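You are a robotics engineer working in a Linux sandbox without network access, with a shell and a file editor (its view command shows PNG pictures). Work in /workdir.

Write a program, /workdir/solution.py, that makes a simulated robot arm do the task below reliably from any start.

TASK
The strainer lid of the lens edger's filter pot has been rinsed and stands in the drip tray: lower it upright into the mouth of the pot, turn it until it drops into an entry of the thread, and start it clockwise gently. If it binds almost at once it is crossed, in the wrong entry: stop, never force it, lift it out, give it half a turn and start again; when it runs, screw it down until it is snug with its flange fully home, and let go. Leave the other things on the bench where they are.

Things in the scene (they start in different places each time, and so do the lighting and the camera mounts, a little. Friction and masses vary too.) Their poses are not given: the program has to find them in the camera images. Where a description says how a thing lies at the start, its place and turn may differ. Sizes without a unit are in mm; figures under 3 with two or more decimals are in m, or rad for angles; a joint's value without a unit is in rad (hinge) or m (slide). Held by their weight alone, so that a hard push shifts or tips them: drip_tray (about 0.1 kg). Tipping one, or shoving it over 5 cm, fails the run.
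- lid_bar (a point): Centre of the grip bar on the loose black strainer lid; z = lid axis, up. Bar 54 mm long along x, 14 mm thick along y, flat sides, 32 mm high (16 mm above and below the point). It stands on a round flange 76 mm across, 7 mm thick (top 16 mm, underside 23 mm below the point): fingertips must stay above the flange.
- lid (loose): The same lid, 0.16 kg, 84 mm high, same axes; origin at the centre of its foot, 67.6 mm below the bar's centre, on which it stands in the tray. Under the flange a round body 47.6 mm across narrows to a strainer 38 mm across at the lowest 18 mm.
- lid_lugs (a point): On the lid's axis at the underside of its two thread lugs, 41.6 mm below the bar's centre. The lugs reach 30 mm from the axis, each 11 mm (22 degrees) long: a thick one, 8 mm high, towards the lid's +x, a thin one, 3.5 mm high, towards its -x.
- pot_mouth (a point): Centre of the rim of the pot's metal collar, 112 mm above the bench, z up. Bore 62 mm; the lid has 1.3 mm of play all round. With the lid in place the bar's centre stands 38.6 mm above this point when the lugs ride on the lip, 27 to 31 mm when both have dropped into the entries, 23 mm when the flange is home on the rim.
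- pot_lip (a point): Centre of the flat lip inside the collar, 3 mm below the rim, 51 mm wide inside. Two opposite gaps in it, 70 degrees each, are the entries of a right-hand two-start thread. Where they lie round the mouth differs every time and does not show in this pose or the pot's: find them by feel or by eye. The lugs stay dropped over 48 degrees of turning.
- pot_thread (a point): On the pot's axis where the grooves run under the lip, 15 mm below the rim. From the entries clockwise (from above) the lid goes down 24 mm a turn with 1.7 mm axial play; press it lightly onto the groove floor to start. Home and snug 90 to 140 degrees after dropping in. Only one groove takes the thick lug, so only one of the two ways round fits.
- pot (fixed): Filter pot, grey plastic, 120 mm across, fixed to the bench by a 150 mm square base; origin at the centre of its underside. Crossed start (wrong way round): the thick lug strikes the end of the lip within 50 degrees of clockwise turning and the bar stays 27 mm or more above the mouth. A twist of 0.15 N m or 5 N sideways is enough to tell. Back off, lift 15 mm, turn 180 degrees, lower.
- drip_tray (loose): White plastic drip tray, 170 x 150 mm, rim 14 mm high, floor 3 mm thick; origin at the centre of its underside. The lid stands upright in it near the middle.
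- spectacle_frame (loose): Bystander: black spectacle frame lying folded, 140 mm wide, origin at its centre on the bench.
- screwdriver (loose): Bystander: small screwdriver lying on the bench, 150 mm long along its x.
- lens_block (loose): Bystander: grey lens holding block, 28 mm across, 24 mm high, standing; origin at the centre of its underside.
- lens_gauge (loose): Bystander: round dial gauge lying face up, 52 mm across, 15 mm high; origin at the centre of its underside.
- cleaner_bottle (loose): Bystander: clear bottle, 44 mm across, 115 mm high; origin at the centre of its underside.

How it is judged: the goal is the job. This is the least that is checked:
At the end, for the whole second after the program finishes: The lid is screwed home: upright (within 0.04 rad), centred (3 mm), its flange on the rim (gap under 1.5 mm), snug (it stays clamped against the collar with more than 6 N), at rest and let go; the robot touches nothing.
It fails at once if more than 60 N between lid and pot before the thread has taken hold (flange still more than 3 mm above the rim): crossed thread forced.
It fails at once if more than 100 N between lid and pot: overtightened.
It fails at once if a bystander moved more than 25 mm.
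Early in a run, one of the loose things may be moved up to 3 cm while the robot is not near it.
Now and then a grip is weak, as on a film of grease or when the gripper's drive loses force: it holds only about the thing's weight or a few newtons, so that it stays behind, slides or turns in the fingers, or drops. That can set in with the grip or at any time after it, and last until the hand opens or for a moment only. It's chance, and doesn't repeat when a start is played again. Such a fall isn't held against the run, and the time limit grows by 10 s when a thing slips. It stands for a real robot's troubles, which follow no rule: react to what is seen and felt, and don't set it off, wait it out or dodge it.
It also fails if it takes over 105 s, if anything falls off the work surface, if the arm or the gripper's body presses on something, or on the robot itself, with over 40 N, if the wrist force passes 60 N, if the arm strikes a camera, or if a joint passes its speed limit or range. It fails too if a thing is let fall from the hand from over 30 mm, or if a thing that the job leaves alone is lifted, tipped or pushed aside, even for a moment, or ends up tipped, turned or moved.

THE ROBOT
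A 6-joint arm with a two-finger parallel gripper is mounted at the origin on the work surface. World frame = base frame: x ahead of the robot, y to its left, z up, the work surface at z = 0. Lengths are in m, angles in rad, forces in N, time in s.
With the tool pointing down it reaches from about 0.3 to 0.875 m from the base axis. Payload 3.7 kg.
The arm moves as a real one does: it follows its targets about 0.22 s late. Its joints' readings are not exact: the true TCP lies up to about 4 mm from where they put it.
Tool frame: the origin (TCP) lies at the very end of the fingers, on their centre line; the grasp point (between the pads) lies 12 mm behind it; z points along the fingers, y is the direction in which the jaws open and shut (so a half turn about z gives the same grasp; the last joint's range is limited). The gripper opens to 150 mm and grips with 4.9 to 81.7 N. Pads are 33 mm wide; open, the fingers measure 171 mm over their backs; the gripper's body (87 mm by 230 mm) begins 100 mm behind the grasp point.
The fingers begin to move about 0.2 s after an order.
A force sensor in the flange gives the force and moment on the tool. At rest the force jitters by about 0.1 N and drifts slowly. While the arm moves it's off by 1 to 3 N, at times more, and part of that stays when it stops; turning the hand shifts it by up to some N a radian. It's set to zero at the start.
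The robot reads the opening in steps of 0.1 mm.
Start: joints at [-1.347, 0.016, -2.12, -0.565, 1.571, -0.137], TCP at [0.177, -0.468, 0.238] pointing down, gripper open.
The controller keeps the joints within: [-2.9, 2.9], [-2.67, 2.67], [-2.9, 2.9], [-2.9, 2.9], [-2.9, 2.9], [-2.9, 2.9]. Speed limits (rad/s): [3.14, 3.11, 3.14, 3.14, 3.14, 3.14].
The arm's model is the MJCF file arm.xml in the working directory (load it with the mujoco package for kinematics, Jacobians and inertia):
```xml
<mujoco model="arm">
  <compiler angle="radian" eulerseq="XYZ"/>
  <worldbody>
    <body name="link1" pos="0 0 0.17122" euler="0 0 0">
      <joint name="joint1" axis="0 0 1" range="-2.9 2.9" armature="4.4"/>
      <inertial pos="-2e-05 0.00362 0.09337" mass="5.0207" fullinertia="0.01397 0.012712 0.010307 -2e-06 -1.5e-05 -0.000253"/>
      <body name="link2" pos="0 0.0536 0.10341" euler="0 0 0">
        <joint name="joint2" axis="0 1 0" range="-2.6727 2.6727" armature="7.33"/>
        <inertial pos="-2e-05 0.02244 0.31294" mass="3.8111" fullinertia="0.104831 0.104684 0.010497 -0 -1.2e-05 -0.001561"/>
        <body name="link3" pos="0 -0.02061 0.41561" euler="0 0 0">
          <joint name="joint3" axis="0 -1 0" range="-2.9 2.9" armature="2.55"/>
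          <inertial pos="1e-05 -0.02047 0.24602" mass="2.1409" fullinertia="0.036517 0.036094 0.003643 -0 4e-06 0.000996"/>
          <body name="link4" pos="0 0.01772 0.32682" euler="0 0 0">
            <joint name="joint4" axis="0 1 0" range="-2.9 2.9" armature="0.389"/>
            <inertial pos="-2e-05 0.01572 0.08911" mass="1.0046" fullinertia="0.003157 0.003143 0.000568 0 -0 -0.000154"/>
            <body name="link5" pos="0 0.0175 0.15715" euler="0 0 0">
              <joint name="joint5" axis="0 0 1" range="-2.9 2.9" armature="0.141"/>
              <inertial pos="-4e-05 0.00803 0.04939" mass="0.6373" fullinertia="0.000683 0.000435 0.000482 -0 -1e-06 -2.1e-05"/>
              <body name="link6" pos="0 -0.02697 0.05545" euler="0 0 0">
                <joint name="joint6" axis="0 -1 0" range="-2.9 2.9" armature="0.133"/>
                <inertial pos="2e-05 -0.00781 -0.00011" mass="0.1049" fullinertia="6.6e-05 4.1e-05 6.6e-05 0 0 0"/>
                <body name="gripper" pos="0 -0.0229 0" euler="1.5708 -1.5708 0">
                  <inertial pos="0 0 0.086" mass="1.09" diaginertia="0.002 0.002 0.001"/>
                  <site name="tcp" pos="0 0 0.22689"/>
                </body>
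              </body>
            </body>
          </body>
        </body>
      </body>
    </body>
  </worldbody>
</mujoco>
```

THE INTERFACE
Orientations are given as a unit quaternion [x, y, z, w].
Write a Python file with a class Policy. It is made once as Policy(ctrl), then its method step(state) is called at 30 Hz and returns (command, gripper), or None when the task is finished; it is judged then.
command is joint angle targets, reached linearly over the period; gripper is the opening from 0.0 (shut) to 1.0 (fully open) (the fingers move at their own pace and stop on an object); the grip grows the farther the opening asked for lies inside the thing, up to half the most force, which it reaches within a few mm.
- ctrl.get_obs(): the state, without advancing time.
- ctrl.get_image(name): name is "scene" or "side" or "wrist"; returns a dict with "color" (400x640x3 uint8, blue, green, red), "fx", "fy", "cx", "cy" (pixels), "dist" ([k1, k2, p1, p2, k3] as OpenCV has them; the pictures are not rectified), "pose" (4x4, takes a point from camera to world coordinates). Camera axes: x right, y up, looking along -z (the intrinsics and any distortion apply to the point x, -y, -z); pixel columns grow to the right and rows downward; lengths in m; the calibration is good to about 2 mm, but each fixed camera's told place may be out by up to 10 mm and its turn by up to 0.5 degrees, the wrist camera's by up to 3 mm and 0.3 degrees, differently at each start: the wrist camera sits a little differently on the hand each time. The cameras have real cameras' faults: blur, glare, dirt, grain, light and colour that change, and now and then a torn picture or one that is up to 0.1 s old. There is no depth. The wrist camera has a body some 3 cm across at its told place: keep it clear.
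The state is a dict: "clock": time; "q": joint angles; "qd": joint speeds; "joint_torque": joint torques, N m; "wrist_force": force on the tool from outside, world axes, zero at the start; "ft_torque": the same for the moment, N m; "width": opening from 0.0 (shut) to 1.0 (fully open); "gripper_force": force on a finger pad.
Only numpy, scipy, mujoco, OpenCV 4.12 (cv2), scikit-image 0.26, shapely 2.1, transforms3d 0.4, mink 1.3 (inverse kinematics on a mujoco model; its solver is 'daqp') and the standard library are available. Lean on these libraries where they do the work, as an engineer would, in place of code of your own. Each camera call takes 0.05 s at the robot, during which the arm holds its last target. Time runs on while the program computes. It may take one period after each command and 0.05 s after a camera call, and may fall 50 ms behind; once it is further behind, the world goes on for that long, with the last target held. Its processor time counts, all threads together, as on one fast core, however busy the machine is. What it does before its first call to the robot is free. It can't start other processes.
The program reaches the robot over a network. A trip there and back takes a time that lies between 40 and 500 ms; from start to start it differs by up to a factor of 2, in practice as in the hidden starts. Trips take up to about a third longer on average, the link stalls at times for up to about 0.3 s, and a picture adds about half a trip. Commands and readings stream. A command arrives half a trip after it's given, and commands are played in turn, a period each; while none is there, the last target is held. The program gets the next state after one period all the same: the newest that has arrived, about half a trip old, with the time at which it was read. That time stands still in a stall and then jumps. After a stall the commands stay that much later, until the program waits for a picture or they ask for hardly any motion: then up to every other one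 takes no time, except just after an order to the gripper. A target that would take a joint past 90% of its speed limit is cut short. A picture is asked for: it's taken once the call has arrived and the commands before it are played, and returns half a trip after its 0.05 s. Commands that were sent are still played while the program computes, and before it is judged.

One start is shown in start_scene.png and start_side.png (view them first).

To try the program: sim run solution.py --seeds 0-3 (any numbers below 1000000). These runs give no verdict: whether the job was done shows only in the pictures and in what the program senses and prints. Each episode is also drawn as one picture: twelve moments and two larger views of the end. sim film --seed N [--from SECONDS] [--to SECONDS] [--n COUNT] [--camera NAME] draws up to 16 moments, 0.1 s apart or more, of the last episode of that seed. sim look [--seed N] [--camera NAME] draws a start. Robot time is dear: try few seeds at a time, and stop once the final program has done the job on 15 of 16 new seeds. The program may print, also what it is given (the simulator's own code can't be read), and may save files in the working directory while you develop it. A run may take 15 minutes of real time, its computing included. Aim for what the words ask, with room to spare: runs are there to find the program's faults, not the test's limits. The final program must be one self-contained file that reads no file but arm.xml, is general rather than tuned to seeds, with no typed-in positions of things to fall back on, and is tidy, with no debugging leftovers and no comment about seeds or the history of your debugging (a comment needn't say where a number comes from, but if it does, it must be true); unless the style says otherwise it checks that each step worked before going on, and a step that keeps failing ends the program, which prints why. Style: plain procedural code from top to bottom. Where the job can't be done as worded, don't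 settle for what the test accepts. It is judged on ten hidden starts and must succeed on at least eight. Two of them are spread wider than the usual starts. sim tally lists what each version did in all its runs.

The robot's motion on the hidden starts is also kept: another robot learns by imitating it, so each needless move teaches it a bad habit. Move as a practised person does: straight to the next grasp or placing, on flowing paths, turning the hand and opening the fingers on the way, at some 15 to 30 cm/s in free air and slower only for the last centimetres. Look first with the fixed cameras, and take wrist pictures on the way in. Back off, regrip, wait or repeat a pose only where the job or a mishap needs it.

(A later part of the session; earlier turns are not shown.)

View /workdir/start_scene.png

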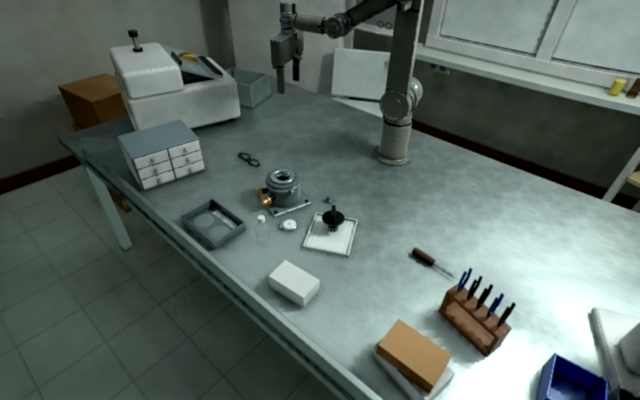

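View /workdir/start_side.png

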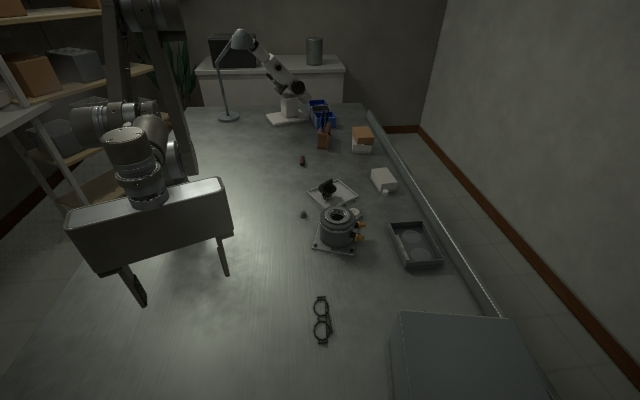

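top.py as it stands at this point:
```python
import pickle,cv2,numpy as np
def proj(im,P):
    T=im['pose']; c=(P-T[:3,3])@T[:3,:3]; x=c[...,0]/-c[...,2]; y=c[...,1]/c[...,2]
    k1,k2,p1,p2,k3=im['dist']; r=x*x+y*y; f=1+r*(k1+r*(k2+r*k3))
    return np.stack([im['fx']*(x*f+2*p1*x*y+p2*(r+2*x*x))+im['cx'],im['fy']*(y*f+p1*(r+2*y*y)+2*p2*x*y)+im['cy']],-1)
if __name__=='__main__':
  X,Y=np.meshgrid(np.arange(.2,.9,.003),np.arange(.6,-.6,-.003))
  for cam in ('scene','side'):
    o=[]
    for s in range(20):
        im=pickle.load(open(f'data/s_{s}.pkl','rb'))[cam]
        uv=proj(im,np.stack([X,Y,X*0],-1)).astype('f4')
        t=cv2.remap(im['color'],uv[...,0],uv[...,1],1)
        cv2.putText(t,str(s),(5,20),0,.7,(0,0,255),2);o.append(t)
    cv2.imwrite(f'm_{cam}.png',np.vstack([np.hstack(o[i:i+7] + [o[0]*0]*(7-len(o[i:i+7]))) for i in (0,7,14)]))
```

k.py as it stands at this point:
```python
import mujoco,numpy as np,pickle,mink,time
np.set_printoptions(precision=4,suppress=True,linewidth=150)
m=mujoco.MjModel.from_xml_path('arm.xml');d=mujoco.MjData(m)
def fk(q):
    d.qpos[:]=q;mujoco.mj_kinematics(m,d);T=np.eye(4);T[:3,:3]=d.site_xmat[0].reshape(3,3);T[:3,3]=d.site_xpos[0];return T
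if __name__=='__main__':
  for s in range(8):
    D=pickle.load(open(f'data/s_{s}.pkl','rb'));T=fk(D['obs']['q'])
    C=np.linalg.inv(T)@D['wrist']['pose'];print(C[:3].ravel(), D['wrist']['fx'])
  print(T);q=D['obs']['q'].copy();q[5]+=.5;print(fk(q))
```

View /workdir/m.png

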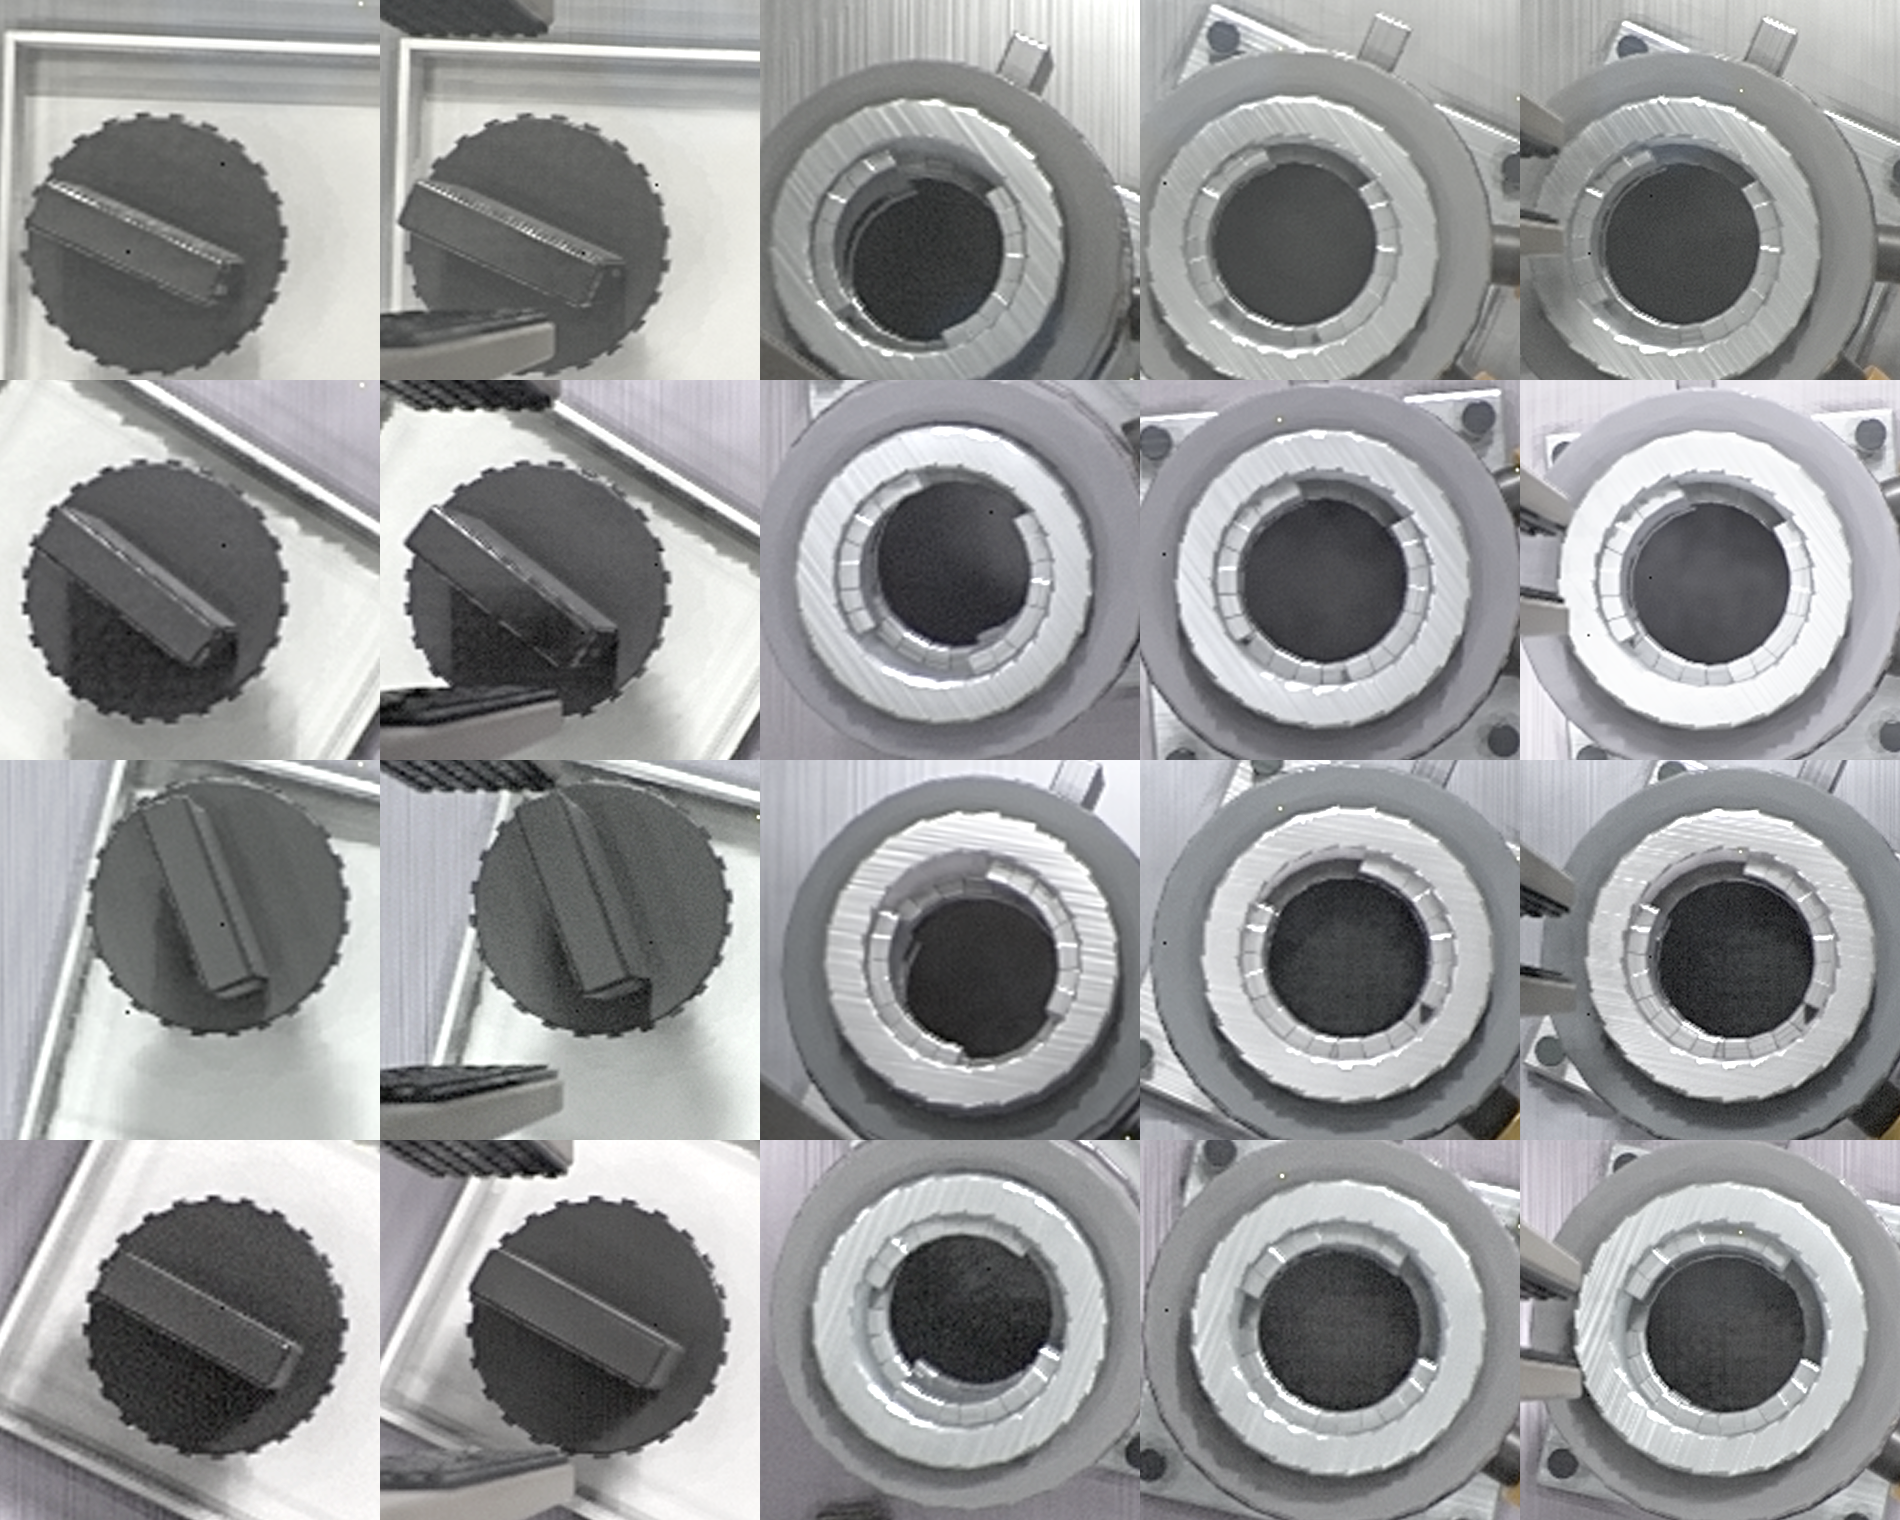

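```bash
cd /workdir; cat > v1.py <<'E'
import pickle,cv2,numpy as np,time
from top import proj
from scipy.optimize import least_squares
import matplotlib
E
python v1.py; cat > v1.py <<'E'
import pickle,cv2,numpy as np,time
from top import proj
def grey(im): return np.log(cv2.cvtColor(cv2.medianBlur(im['color'],3),cv2.COLOR_BGR2GRAY).astype('f4')+8)
def samp(im,P):
    uv=proj(im,P).astype('f4');return cv2.remap(im['g'],uv[...,0],uv[...,1],cv2.INTER_LINEAR,borderMode=cv2.BORDER_REPLICATE)
def polar(im,c,z,r,n=120):
    a=np.arange(n)*2*np.pi/n
    P=np.stack([c[0]+np.outer(r,np.cos(a)),c[1]+np.outer(r,np.sin(a)),np.zeros((len(r),n))+z],-1);return samp(im,P),a
def fit(im,c,z,R,sg):
    c=np.array(c,float)
    for w in (.012,.006,.003,.002):
        r=np.arange(R-w,R+w,.0002);I,a=polar(im,c,z,r)
        g=sg*cv2.GaussianBlur(np.gradient(I,axis=0),(0,0),1.5);e=r[g.argmax(0)]
        A=np.c_[np.cos(a),np.sin(a),np.ones_like(a)]
        from scipy.optimize import least_squares
        x=least_squares(lambda x:(A@x-e)*1e3,[0,0,R],loss='cauchy',f_scale=.4).x;c+=x[:2];R=x[2]
    return c,R,np.median(abs(A@x-e))
np.set_printoptions(precision=4,suppress=True)
T=[]
for s in (2,3,4,5):
    D=pickle.load(open(f'data/p1_{s}.pkl','rb'));pot,lid=D['found'];row=[]
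    for i,im in enumerate(D['pics']):
        im['g']=grey(im)
        if i<2: print(s,i,'lid',np.array(lid),*fit(im,lid,.0546,.038,1))
        else:
            c,R,e=fit(im,pot,.112,.042,-1);print(s,i,'pot',np.array(pot),c,R,e)
            I,a=polar(im,c,.112,np.arange(.02,.065,.00025),600);row.append(np.exp(I)/np.exp(I).max()*255)
    T.append(np.hstack(row))
cv2.imwrite('m.png',np.vstack(T))
from k import fk
for st,p,r in D['log'][::6]:
    T=fk(st['q']);print('%.2f'%st['clock'],p,np.r_[T[:3,3],np.arctan2(T[1,0],T[0,0])]-p,st['wrist_force'].round(2),st['ft_torque'].round(3),round(st['width'],3))
E
python v1.py
```

View /workdir/m.png

```text
2 0 lid [ 0.584 -0.168] [ 0.5874 -0.1665] 0.039771019005552626 0.0007562848416139203
2 1 lid [ 0.584 -0.168] [ 0.5842 -0.1685] 0.040449754695669436 0.0012747491470869558
2 2 pot [0.6   0.168] [0.6055 0.1644] 0.04583375570351558 0.001020706107344782
2 3 pot [0.6   0.168] [0.6049 0.1583] 0.0465274201043076 0.0010608418361073187
2 4 pot [0.6   0.168] [0.5984 0.1687] 0.0439576640340915 0.0006599426822859814
3 0 lid [0.496 0.188] [0.4859 0.1818] 0.03751881269430087 0.0002285481033700125
3 1 lid [0.496 0.188] [0.4941 0.1872] 0.03912763310058327 0.0014909145783966564
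3 2 pot [ 0.54 -0.26] [ 0.5382 -0.2615] 0.04272830562271383 0.00018409291954588416
3 3 pot [ 0.54 -0.26] [ 0.5381 -0.2627] 0.04285134084491889 0.00021251481684377016
3 4 pot [ 0.54 -0.26] [ 0.5387 -0.2631] 0.042755748578150995 0.0002058065292014112
4 0 lid [ 0.512 -0.132] [ 0.5201 -0.1196] 0.03720342402401673 0.0003726016596391733
4 1 lid [ 0.512 -0.132] [ 0.521  -0.1205] 0.03699323406237633 0.00032113104242093016
4 2 pot [0.68  0.208] [0.6863 0.205 ] 0.04261891327831501 0.00020081968085376364
4 3 pot [0.68  0.208] [0.6851 0.2064] 0.042459303552178515 0.00018364153327021446
4 4 pot [0.68  0.208] [0.6861 0.2062] 0.04215305405546893 0.00019374516358829086
5 0 lid [0.436 0.332] [0.4435 0.3327] 0.03712636390624944 0.00018501480684430735
5 1 lid [0.436 0.332] [0.4443 0.3326] 0.03703482997412807 0.00020525278892975438
5 2 pot [ 0.568 -0.252] [ 0.571  -0.2494] 0.04265406768477208 0.0001799815340816531
5 3 pot [ 0.568 -0.252] [ 0.5705 -0.2515] 0.04267712057602164 0.00019370291878280724
5 4 pot [ 0.568 -0.252] [ 0.5713 -0.2518] 0.04241464864704715 0.00019494073147651586
0.00 [ 0.1764 -0.4672  0.2378 -1.21  ] [-0. -0.  0. -0.] [0. 0. 0.] [-0.016 -0.006 -0.001] 1.0
1.02 [ 0.1782 -0.4616  0.2375 -1.2015] [-0.0018 -0.0056  0.0003 -0.0085] [-0.3   0.   -0.14] [ 0.001 -0.003 -0.001] 1.0
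1.21 [ 0.1867 -0.4357  0.2363 -1.1622] [-0.0103 -0.0313  0.0012 -0.0478] [ 0.46 -0.43 -0.17] [-0.021 -0.016 -0.01 ] 1.0
1.41 [ 0.2042 -0.3817  0.2337 -1.0805] [-0.0261 -0.0792  0.0032 -0.1207] [ 1.15 -2.62 -0.21] [-0.128 -0.027 -0.064] 1.0
1.62 [ 0.2309 -0.2995  0.2298 -0.956 ] [-0.0433 -0.1336  0.0061 -0.2027] [ 0.68 -0.72 -0.24] [-0.094 -0.015 -0.041] 1.0
1.77 [ 0.2649 -0.1949  0.2249 -0.7977] [-0.0645 -0.2016  0.0101 -0.3053] [-1.11 -2.13  0.71] [-0.086  0.061  0.007] 1.0
1.98 [ 0.303  -0.0776  0.2194 -0.6201] [-0.0768 -0.2435  0.0127 -0.3693] [-0.59 -2.23  1.47] [-0.131  0.037 -0.005] 1.0
2.22 [ 0.3414  0.0407  0.2138 -0.441 ] [-0.0763 -0.2498  0.0135 -0.3795] [0.21 0.02 0.22] [-0.001 -0.003 -0.01 ] 1.0
2.40 [ 0.3763  0.1482  0.2087 -0.2783] [-0.0792 -0.264   0.0141 -0.4001] [-2.17 -3.98  0.47] [-0.096  0.061  0.022] 1.0
2.62 [ 0.4044  0.2346  0.2046 -0.1475] [-0.072  -0.2365  0.0121 -0.3522] [-0.93 -1.05 -0.  ] [-0.161  0.106  0.046] 1.0
2.83 [ 0.4235  0.2935  0.2018 -0.0583] [-0.0582 -0.1926  0.0113 -0.2834] [-0.51 -2.6   0.6 ] [-0.072  0.053  0.06 ] 1.0
3.02 [ 0.4333  0.3238  0.2004 -0.0124] [-0.0404 -0.1326  0.0082 -0.1926] [ 0.   -1.8   0.96] [-0.038  0.077  0.086] 1.0
3.19 [ 0.436   0.3319  0.2    -0.0002] [-0.0237 -0.0757  0.0049 -0.1088] [-0.23 -3.05  1.51] [-0.072  0.051  0.103] 1.0
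3.40 [0.436 0.332 0.2   0.   ] [-0.0088 -0.0263  0.0024 -0.0368] [-1.14 -2.11 -0.55] [-0.116  0.019  0.097] 1.0
3.91 [0.436  0.332  0.1994 0.    ] [-0.0002 -0.0008  0.001  -0.0012] [-1.57 -3.09  0.15] [-0.191  0.097  0.125] 1.0
4.12 [0.436  0.332  0.1772 0.    ] [-0.     -0.0003  0.0229 -0.0005] [-1.38 -2.88  0.52] [-0.176  0.099  0.114] 1.0
4.33 [0.436  0.332  0.1368 0.    ] [ 0.0006  0.0003  0.0618 -0.0001] [-0.83 -2.61  1.35] [-0.159  0.068  0.079] 0.96
4.50 [0.436  0.332  0.1201 0.    ] [ 0.0011  0.0007  0.0617 -0.    ] [-1.16 -2.05  0.8 ] [-0.131  0.074  0.083] 0.766
4.72 [0.436 0.332 0.12  0.   ] [-0.     -0.      0.0217 -0.    ] [-0.8  -2.69 -0.08] [-0.151  0.052  0.104] 0.5
5.21 [0.436  0.332  0.1223 0.    ] [ 0.0004  0.0002 -0.0013 -0.    ] [-1.12 -1.91  1.18] [-0.09   0.095  0.072] 0.4
5.41 [0.436  0.332  0.1568 0.    ] [ 0.0002  0.0001 -0.0363 -0.    ] [-0.24 -1.94  0.43] [-0.109  0.064  0.075] 0.4
5.62 [0.436  0.332  0.2055 0.    ] [-0.001  -0.0006 -0.083  -0.    ] [-0.81 -3.18 -1.46] [-0.199  0.049  0.111] 0.4
5.82 [0.436 0.332 0.22  0.   ] [-0.0009 -0.0005 -0.0727 -0.    ] [-1.22 -2.85  1.5 ] [-0.108  0.061  0.077] 0.4
6.02 [0.4385 0.3227 0.22   0.    ] [-0.0013  0.01   -0.0271  0.    ] [-1.23 -2.05 -0.1 ] [-0.105  0.072  0.085] 0.4
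6.22 [0.4521 0.273  0.22   0.    ] [-0.015   0.0596 -0.0035  0.0003] [-1.3  -2.59  0.66] [-0.173  0.052  0.08 ] 0.4
6.42 [0.4779 0.1784 0.22   0.    ] [-0.0398  0.1464 -0.0011  0.0031] [-1.33 -0.17  0.04] [0.043 0.112 0.097] 0.263
6.62 [0.5102 0.0598 0.22   0.    ] [-0.0611  0.2236 -0.0012  0.0037] [-0.87 -0.1  -0.84] [-0.012  0.105  0.1  ] 0.105
6.82 [ 0.5403 -0.0504  0.22    0.    ] [-0.0669  0.2514 -0.0008  0.0037] [-1.83 -1.46 -0.81] [-0.063  0.1    0.093] 0.1
7.01 [ 0.5604 -0.124   0.22    0.    ] [-0.057   0.2196 -0.0003  0.0014] [-0.72 -1.96 -0.23] [-0.137  0.116  0.11 ] 0.1
7.21 [ 0.5676 -0.1507  0.22    0.    ] [-0.0337  0.1353  0.0007 -0.0017] [-2.23 -2.04  0.91] [-0.218  0.03   0.081] 0.1
7.41 [ 0.568 -0.152  0.22   0.   ] [-0.013   0.0522  0.0003 -0.0036] [-0.84 -4.77  1.22] [-0.243  0.029  0.073] 0.1
7.62 [ 0.568  -0.1521  0.22    0.    ] [-0.0032  0.0103 -0.0001 -0.0031] [-1.28 -4.45 -0.57] [-0.236  0.06   0.107] 0.1
8.10 [ 0.5573 -0.1672  0.217   0.    ] [0.0106 0.0159 0.0032 0.001 ] [-1.18 -1.57  0.01] [-0.11   0.075  0.087] 0.1
8.32 [ 0.5276 -0.2098  0.2084  0.    ] [0.0402 0.0575 0.0116 0.0005] [-0.85 -1.85  0.12] [-0.113  0.085  0.074] 0.1
8.54 [ 0.5025 -0.2455  0.2013  0.    ] [0.0615 0.0877 0.0167 0.0016] [-0.34 -0.    0.26] [-0.01   0.037  0.085] 0.1
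8.74 [ 0.498 -0.252  0.2    0.   ] [0.0461 0.0654 0.0124 0.0014] [ 0.77 -2.02 -0.02] [-0.098  0.046  0.075] 0.1
8.94 [ 0.498 -0.252  0.2    0.   ] [ 0.0181  0.0256  0.0045 -0.0015] [-1.1  -2.04  1.  ] [-0.189  0.096  0.073] 0.1
9.46 [ 0.4993 -0.252   0.1958  0.    ] [-0.0007  0.0008  0.0043  0.001 ] [-1.03 -2.09  0.75] [-0.118  0.078  0.056] 0.1
9.66 [ 0.5064 -0.252   0.1726  0.    ] [-0.0082  0.0003  0.0275  0.0006] [-0.92 -2.4   1.04] [-0.106  0.07   0.082] 0.1
9.87 [ 0.515  -0.252   0.1449  0.    ] [-0.0147 -0.0009  0.0513 -0.0004] [-1.68 -2.25  1.45] [-0.131  0.109  0.1  ] 0.1
10.04 [ 0.518 -0.252  0.135  0.   ] [-0.0129 -0.0008  0.043  -0.0008] [-1.58 -2.29  1.47] [-0.114  0.061  0.079] 0.1
10.25 [ 0.518 -0.252  0.135  0.   ] [-0.0055 -0.0003  0.0154 -0.0005] [-1.6  -3.39 -0.92] [-0.154  0.099  0.116] 0.1
Traceback (most recent call last):
  File "/workdir/v1.py", line 4, in <module>
    import matplotlib
ModuleNotFoundError: No module named 'matplotlib'
[ WARN:0@0.918] global loadsave.cpp:1063 imwrite_ Unsupported depth image for selected encoder is fallbacked to CV_8U.
```

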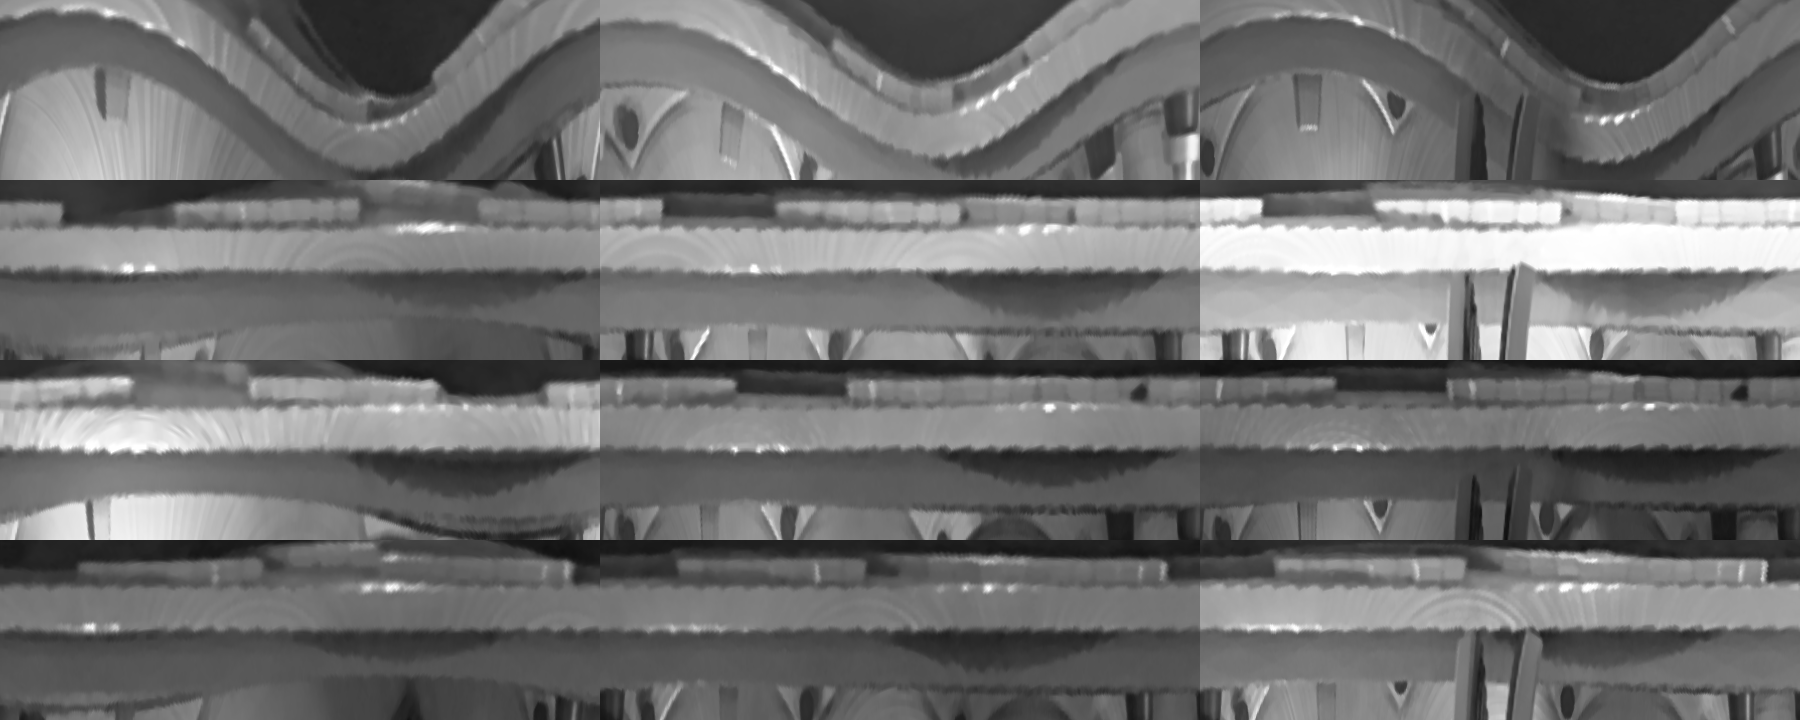

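```bash
cd /workdir; cat > f.py <<'E'
import pickle,cv2,numpy as np
from top import proj
from k import fk
o=[]
for s in (0,1,2,5,7,9):
    D=pickle.load(open(f'data/s_{s}.pkl','rb'));im=D['wrist'];T=fk(D['obs']['q'])
    c=im['color'].astype('f4');c=np.clip((c/np.percentile(c[200:],90))**.6*255,0,255).astype('u1')
    big=cv2.resize(c,None,fx=3,fy=3,interpolation=cv2.INTER_CUBIC)
    for y in(-.075,.075,-.0855,.0855):
      for x in(-.0165,.0165):
        for z in (0,-.024):
          u=proj(im,T[:3,:3]@[x,y,z]+T[:3,3]);cv2.circle(big,tuple(int(v) for v in (u+.5)*3),2,(0,0,255),-1)
    o.append(np.hstack([big[620:1080,60:520],big[620:1080,1220:1680]]))
cv2.imwrite('m.png',np.vstack([np.hstack(o[i:i+2]) for i in(0,2,4)]))
E
python f.py
```

View /workdir/m.png

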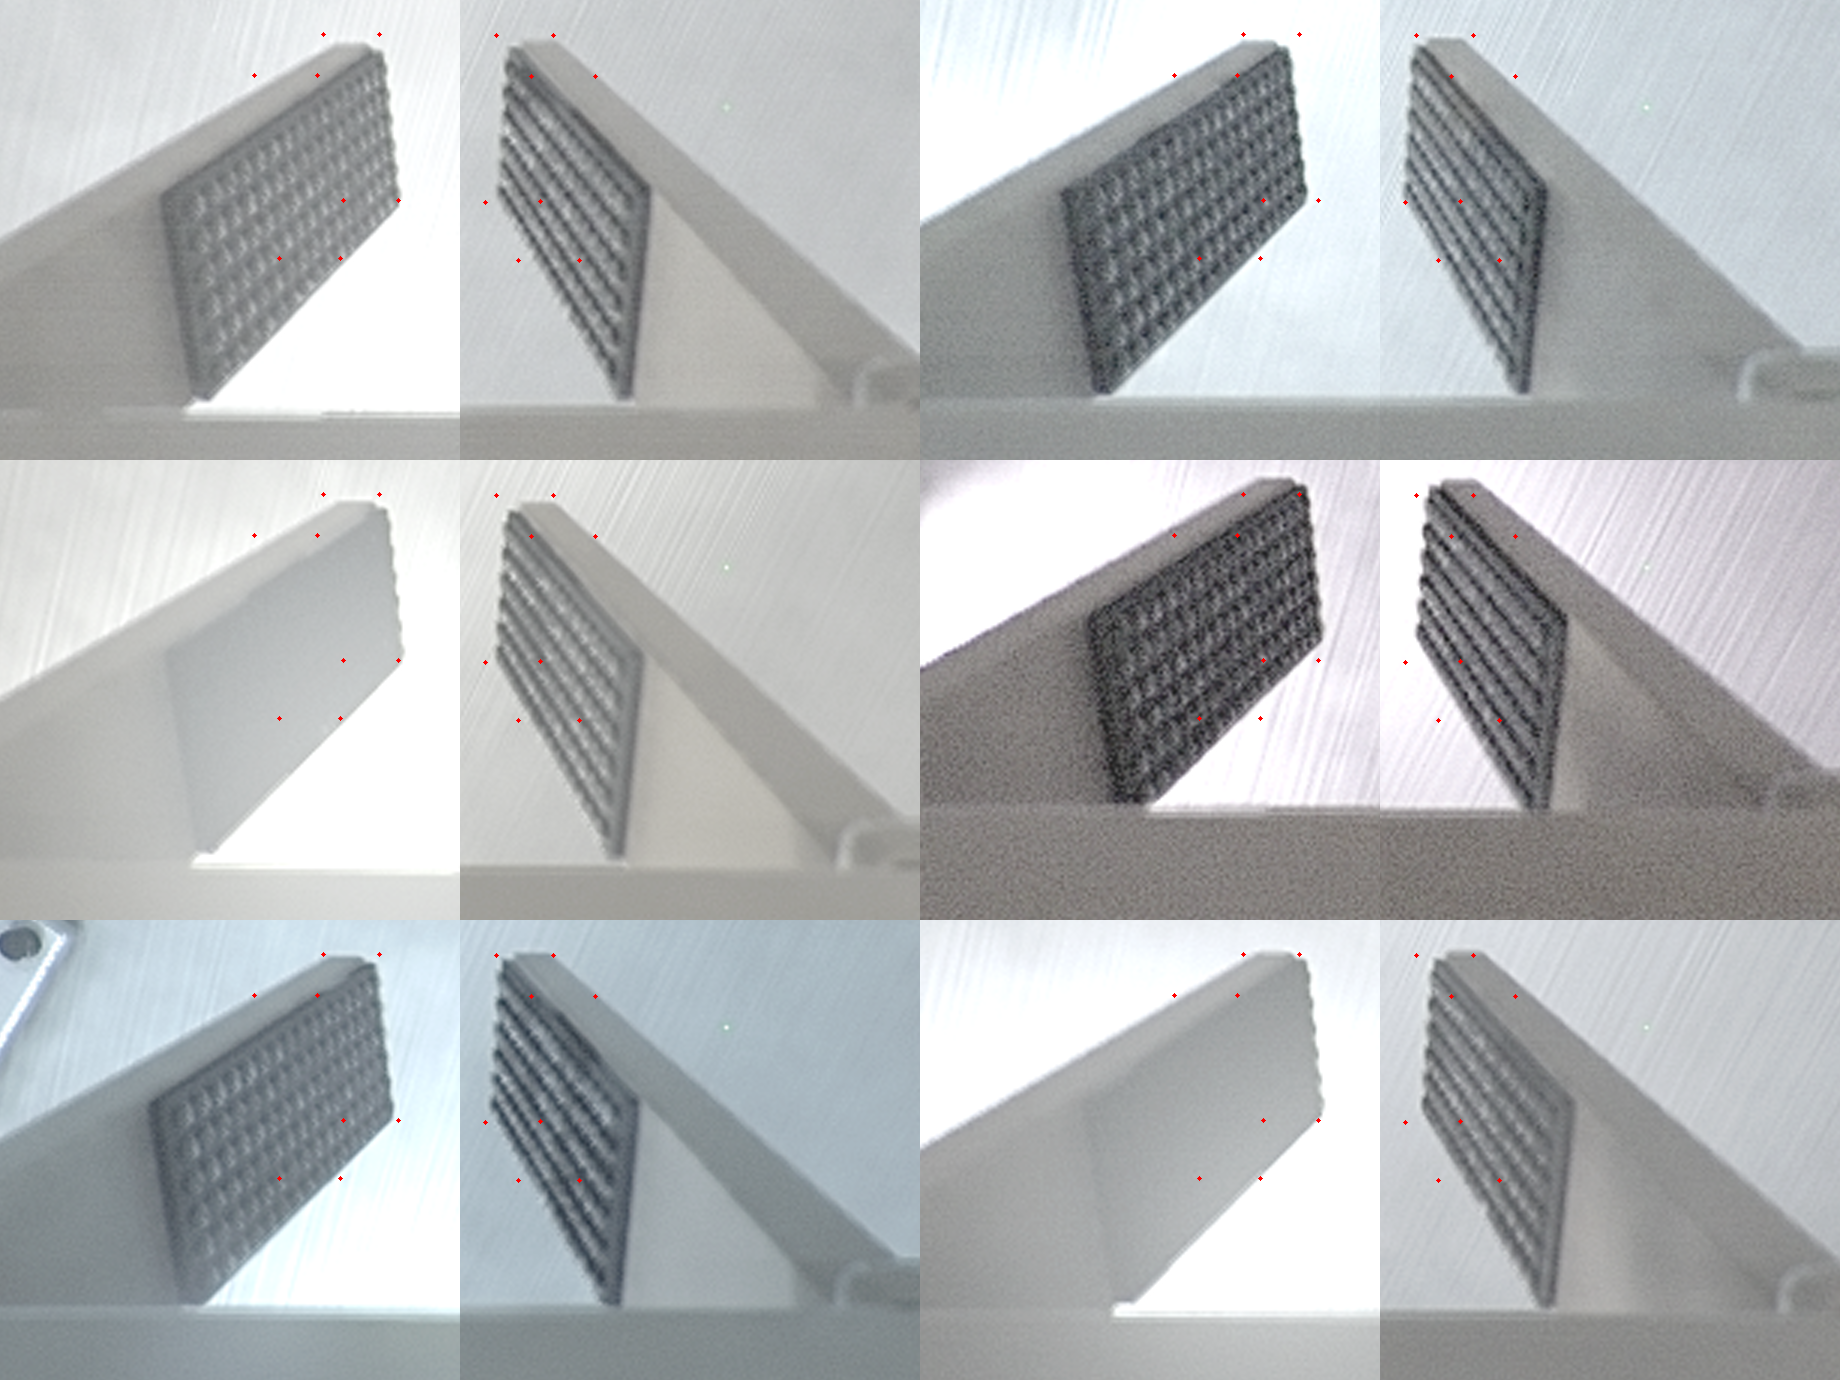

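```bash
cd /workdir; cat > vis.py <<'E'
import cv2
import numpy as np
from scipy.optimize import least_squares

RIM_Z=.112; FLANGE_Z=.0546; FLANGE_R=.0373; COLLAR_R=.0426

def prepare(pic):
    grey = cv2.cvtColor(pic["color"], cv2.COLOR_BGR2GRAY).astype(np.float32)
    pic["grey"] = np.log(cv2.GaussianBlur(grey, (0, 0), 0.7) + 8)
    return pic

def project(pic, points):
    local = (points - pic["pose"][:3, 3]) @ pic["pose"][:3, :3]
    x, y = local[..., 0] / -local[..., 2], local[..., 1] / local[..., 2]
    k1, k2, p1, p2, k3 = pic["dist"]
    r2 = np.minimum(x * x + y * y, 1.5)
    radial = 1 + r2 * (k1 + r2 * (k2 + r2 * k3))
    u = x * radial + 2 * p1 * x * y + p2 * (r2 + 2 * x * x)
    v = y * radial + 2 * p2 * x * y + p1 * (r2 + 2 * y * y)
    return np.stack([pic["fx"] * u + pic["cx"], pic["fy"] * v + pic["cy"]], -1)

def brightness(pic, pixels):
    return cv2.remap(pic["grey"], pixels.astype(np.float32), None, cv2.INTER_LINEAR, borderMode=cv2.BORDER_REPLICATE)

def grid(xs, ys, z):
    x, y = np.meshgrid(xs, ys)
    return np.stack([x, y, np.full_like(x, z)], -1)

def ring_match(pic, points, step, rings, floor):
    view = brightness(pic, project(pic, points))
    n = int(rings[-1][0] / step)
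    radius = np.hypot(*np.mgrid[-n:n + 1, -n:n + 1]) * step
    disc = (radius < rings[-1][0]).astype(np.float32)
    disc /= disc.sum()
    pattern = np.select([radius < r for r, _ in rings], [v for _, v in rings]).astype(np.float32)
    pattern -= (pattern * disc).sum()
    pattern *= disc / np.sqrt((pattern ** 2 * disc).sum())
    variance = cv2.filter2D(view ** 2, -1, disc) - cv2.filter2D(view, -1, disc) ** 2
    return cv2.filter2D(view, -1, pattern) / np.sqrt(np.maximum(variance, 0) + floor ** 2)

POT_RINGS = [(0.023, -1.0), (0.030, 0.2), (0.043, 1.0), (0.058, -0.1)]
LID_RINGS = [(0.037, -1.0), (0.060, 1.0)]

def coarse(pics, z, rings, floor):
    step = 0.004
    points = grid(np.arange(0.15, 0.92, step), np.arange(-0.6, 0.6, step), z)
    A = [cv2.dilate(ring_match(p, points, step, rings, floor), np.ones((5, 5))) for p in pics]
    return points, cv2.GaussianBlur(sum(A), (0, 0), 1), A

def fit_outline(pic, points, tangents, slack, reach):
    """brighter side on the right of tangents in picture"""
    pixels = project(pic, points)
    along = project(pic, points + 1e-4 * tangents) - pixels
    normals = along[:, ::-1] * [-1, 1] / np.linalg.norm(along, axis=1, keepdims=True)
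    jac = np.stack([((project(pic, points + d) - pixels) * normals).sum(1) for d in np.eye(3) * 1e-3], 1)
    offsets = np.arange(-30, 30.01, 0.25)
    profiles = brightness(pic, pixels[:, None] + offsets[:, None] * normals[:, None])
    edges = np.gradient(profiles, 0.25, axis=1)
    span = np.arange(-reach, reach + 0.1, 0.5)
    trials = grid(span, span, 0.0).reshape(-1, 3)
    index = np.clip(np.rint((trials @ jac.T + 30) * 4).astype(int), 0, len(offsets) - 1)
    shift = trials[np.tanh(edges / 0.08)[np.arange(len(points)), index].sum(1).argmax()]
    for window in (3, 2):
        near = abs(offsets - (jac @ shift)[:, None]) <= window
        found = offsets[np.where(near, edges, -1).argmax(1)]
        shift = least_squares(lambda s: np.r_[jac @ s - found, 0.5 * s / slack], shift, loss="soft_l1", f_scale=0.5).x
    return shift / 1000, np.mean(abs(jac @ shift - found) < 1.0)
E
cat > t1.py <<'E'
from vis import *
import pickle,time
for s in range(20):
    d=pickle.load(open(f'data/s_{s}.pkl','rb'));t=time.process_time();out=f'{s:2d}'
    pics=[prepare(d[c]) for c in('scene','side')]
    for z,R,fl in((.112,POT_RINGS,.05),(.052,LID_RINGS,.15)):
        P,S,A=coarse(pics,z,R,fl)
        i=np.unravel_index(S.argmax(),S.shape);p=P[i]
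        S2=np.where(np.linalg.norm(P-p,axis=-1)>.06,S,0);j=np.unravel_index(S2.argmax(),S.shape)
        out+=f' | {p[0]:.3f} {p[1]:6.3f} {S[i]:.2f} ({A[0][i]:.2f} {A[1][i]:.2f}) 2nd {S2[j]:.2f} @{P[j][0]:.2f},{P[j][1]:5.2f}'
    print(out,round(time.process_time()-t,2))
E
python t1.py
```

```text
 0 | 0.486  0.268 1.40 (0.69 0.72) 2nd 0.62 @0.72,-0.46 | 0.490 -0.076 1.47 (0.79 0.70) 2nd 0.85 @0.76,-0.44 0.06
 1 | 0.598 -0.288 0.82 (0.31 0.60) 2nd 0.75 @0.92,-0.17 | 0.482  0.336 1.53 (0.82 0.71) 2nd 0.93 @0.92,-0.46 0.05
 2 | 0.598  0.168 1.35 (0.67 0.68) 2nd 0.65 @0.43,-0.56 | 0.582 -0.172 1.60 (0.81 0.80) 2nd 0.91 @0.64, 0.15 0.05
 3 | 0.542 -0.260 1.20 (0.50 0.73) 2nd 0.80 @0.92, 0.32 | 0.494  0.184 1.37 (0.83 0.54) 2nd 0.85 @0.73,-0.43 0.05
 4 | 0.678  0.208 1.39 (0.72 0.67) 2nd 0.63 @0.92, 0.37 | 0.510 -0.128 1.24 (0.79 0.45) 2nd 0.84 @0.83, 0.52 0.05
 5 | 0.570 -0.252 1.03 (0.34 0.70) 2nd 0.64 @0.92, 0.58 | 0.438  0.336 1.45 (0.79 0.68) 2nd 0.89 @0.92,-0.21 0.05
 6 | 0.598  0.264 1.36 (0.67 0.69) 2nd 0.66 @0.75,-0.45 | 0.694 -0.200 1.58 (0.80 0.79) 2nd 0.91 @0.15, 0.05 0.05
 7 | 0.534 -0.260 1.26 (0.57 0.70) 2nd 0.63 @0.92, 0.57 | 0.534  0.340 1.22 (0.76 0.47) 2nd 0.90 @0.56,-0.30 0.04
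 8 | 0.530  0.268 1.12 (0.62 0.63) 2nd 0.65 @0.58, 0.60 | 0.558 -0.252 1.58 (0.78 0.80) 2nd 0.85 @0.57, 0.44 0.05
 9 | 0.626 -0.108 1.15 (0.45 0.77) 2nd 0.80 @0.64, 0.60 | 0.590  0.136 1.41 (0.78 0.63) 2nd 0.92 @0.75, 0.15 0.05
10 | 0.666  0.180 1.50 (0.75 0.76) 2nd 0.72 @0.92, 0.55 | 0.438 -0.284 1.39 (0.73 0.66) 2nd 0.99 @0.92, 0.28 0.05
11 | 0.518  0.164 1.38 (0.66 0.74) 2nd 0.61 @0.73,-0.47 | 0.610 -0.168 1.39 (0.83 0.57) 2nd 0.90 @0.60, 0.56 0.07
12 | 0.474 -0.296 0.92 (0.27 0.72) 2nd 0.67 @0.57,-0.13 | 0.562  0.252 1.40 (0.72 0.72) 2nd 0.80 @0.55, 0.58 0.05
13 | 0.406 -0.136 1.20 (0.51 0.71) 2nd 0.68 @0.92,-0.52 | 0.554  0.236 1.45 (0.82 0.64) 2nd 0.91 @0.55, 0.44 0.06
14 | 0.582  0.588 0.71 (0.34 0.39) 2nd 0.70 @0.61,-0.15 | 0.466  0.116 1.53 (0.78 0.75) 2nd 0.94 @0.80, 0.12 0.05
15 | 0.650  0.220 1.16 (0.60 0.63) 2nd 0.70 @0.59, 0.60 | 0.634 -0.208 1.36 (0.79 0.59) 2nd 0.89 @0.92, 0.16 0.06
16 | 0.558 -0.208 0.82 (0.06 0.78) 2nd 0.59 @0.59, 0.59 | 0.442  0.288 1.39 (0.71 0.70) 2nd 0.82 @0.92,-0.46 0.05
17 | 0.666  0.132 1.32 (0.70 0.70) 2nd 0.69 @0.92, 0.54 | 0.494 -0.168 1.38 (0.75 0.65) 2nd 0.84 @0.71, 0.13 0.05
18 | 0.566 -0.216 0.78 (0.09 0.72) 2nd 0.68 @0.62,-0.27 | 0.466  0.296 1.41 (0.77 0.65) 2nd 0.85 @0.92,-0.05 0.05
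19 | 0.502 -0.176 1.34 (0.62 0.73) 2nd 0.66 @0.56, 0.04 | 0.582  0.180 1.31 (0.80 0.51) 2nd 0.94 @0.83, 0.52 0.04
```

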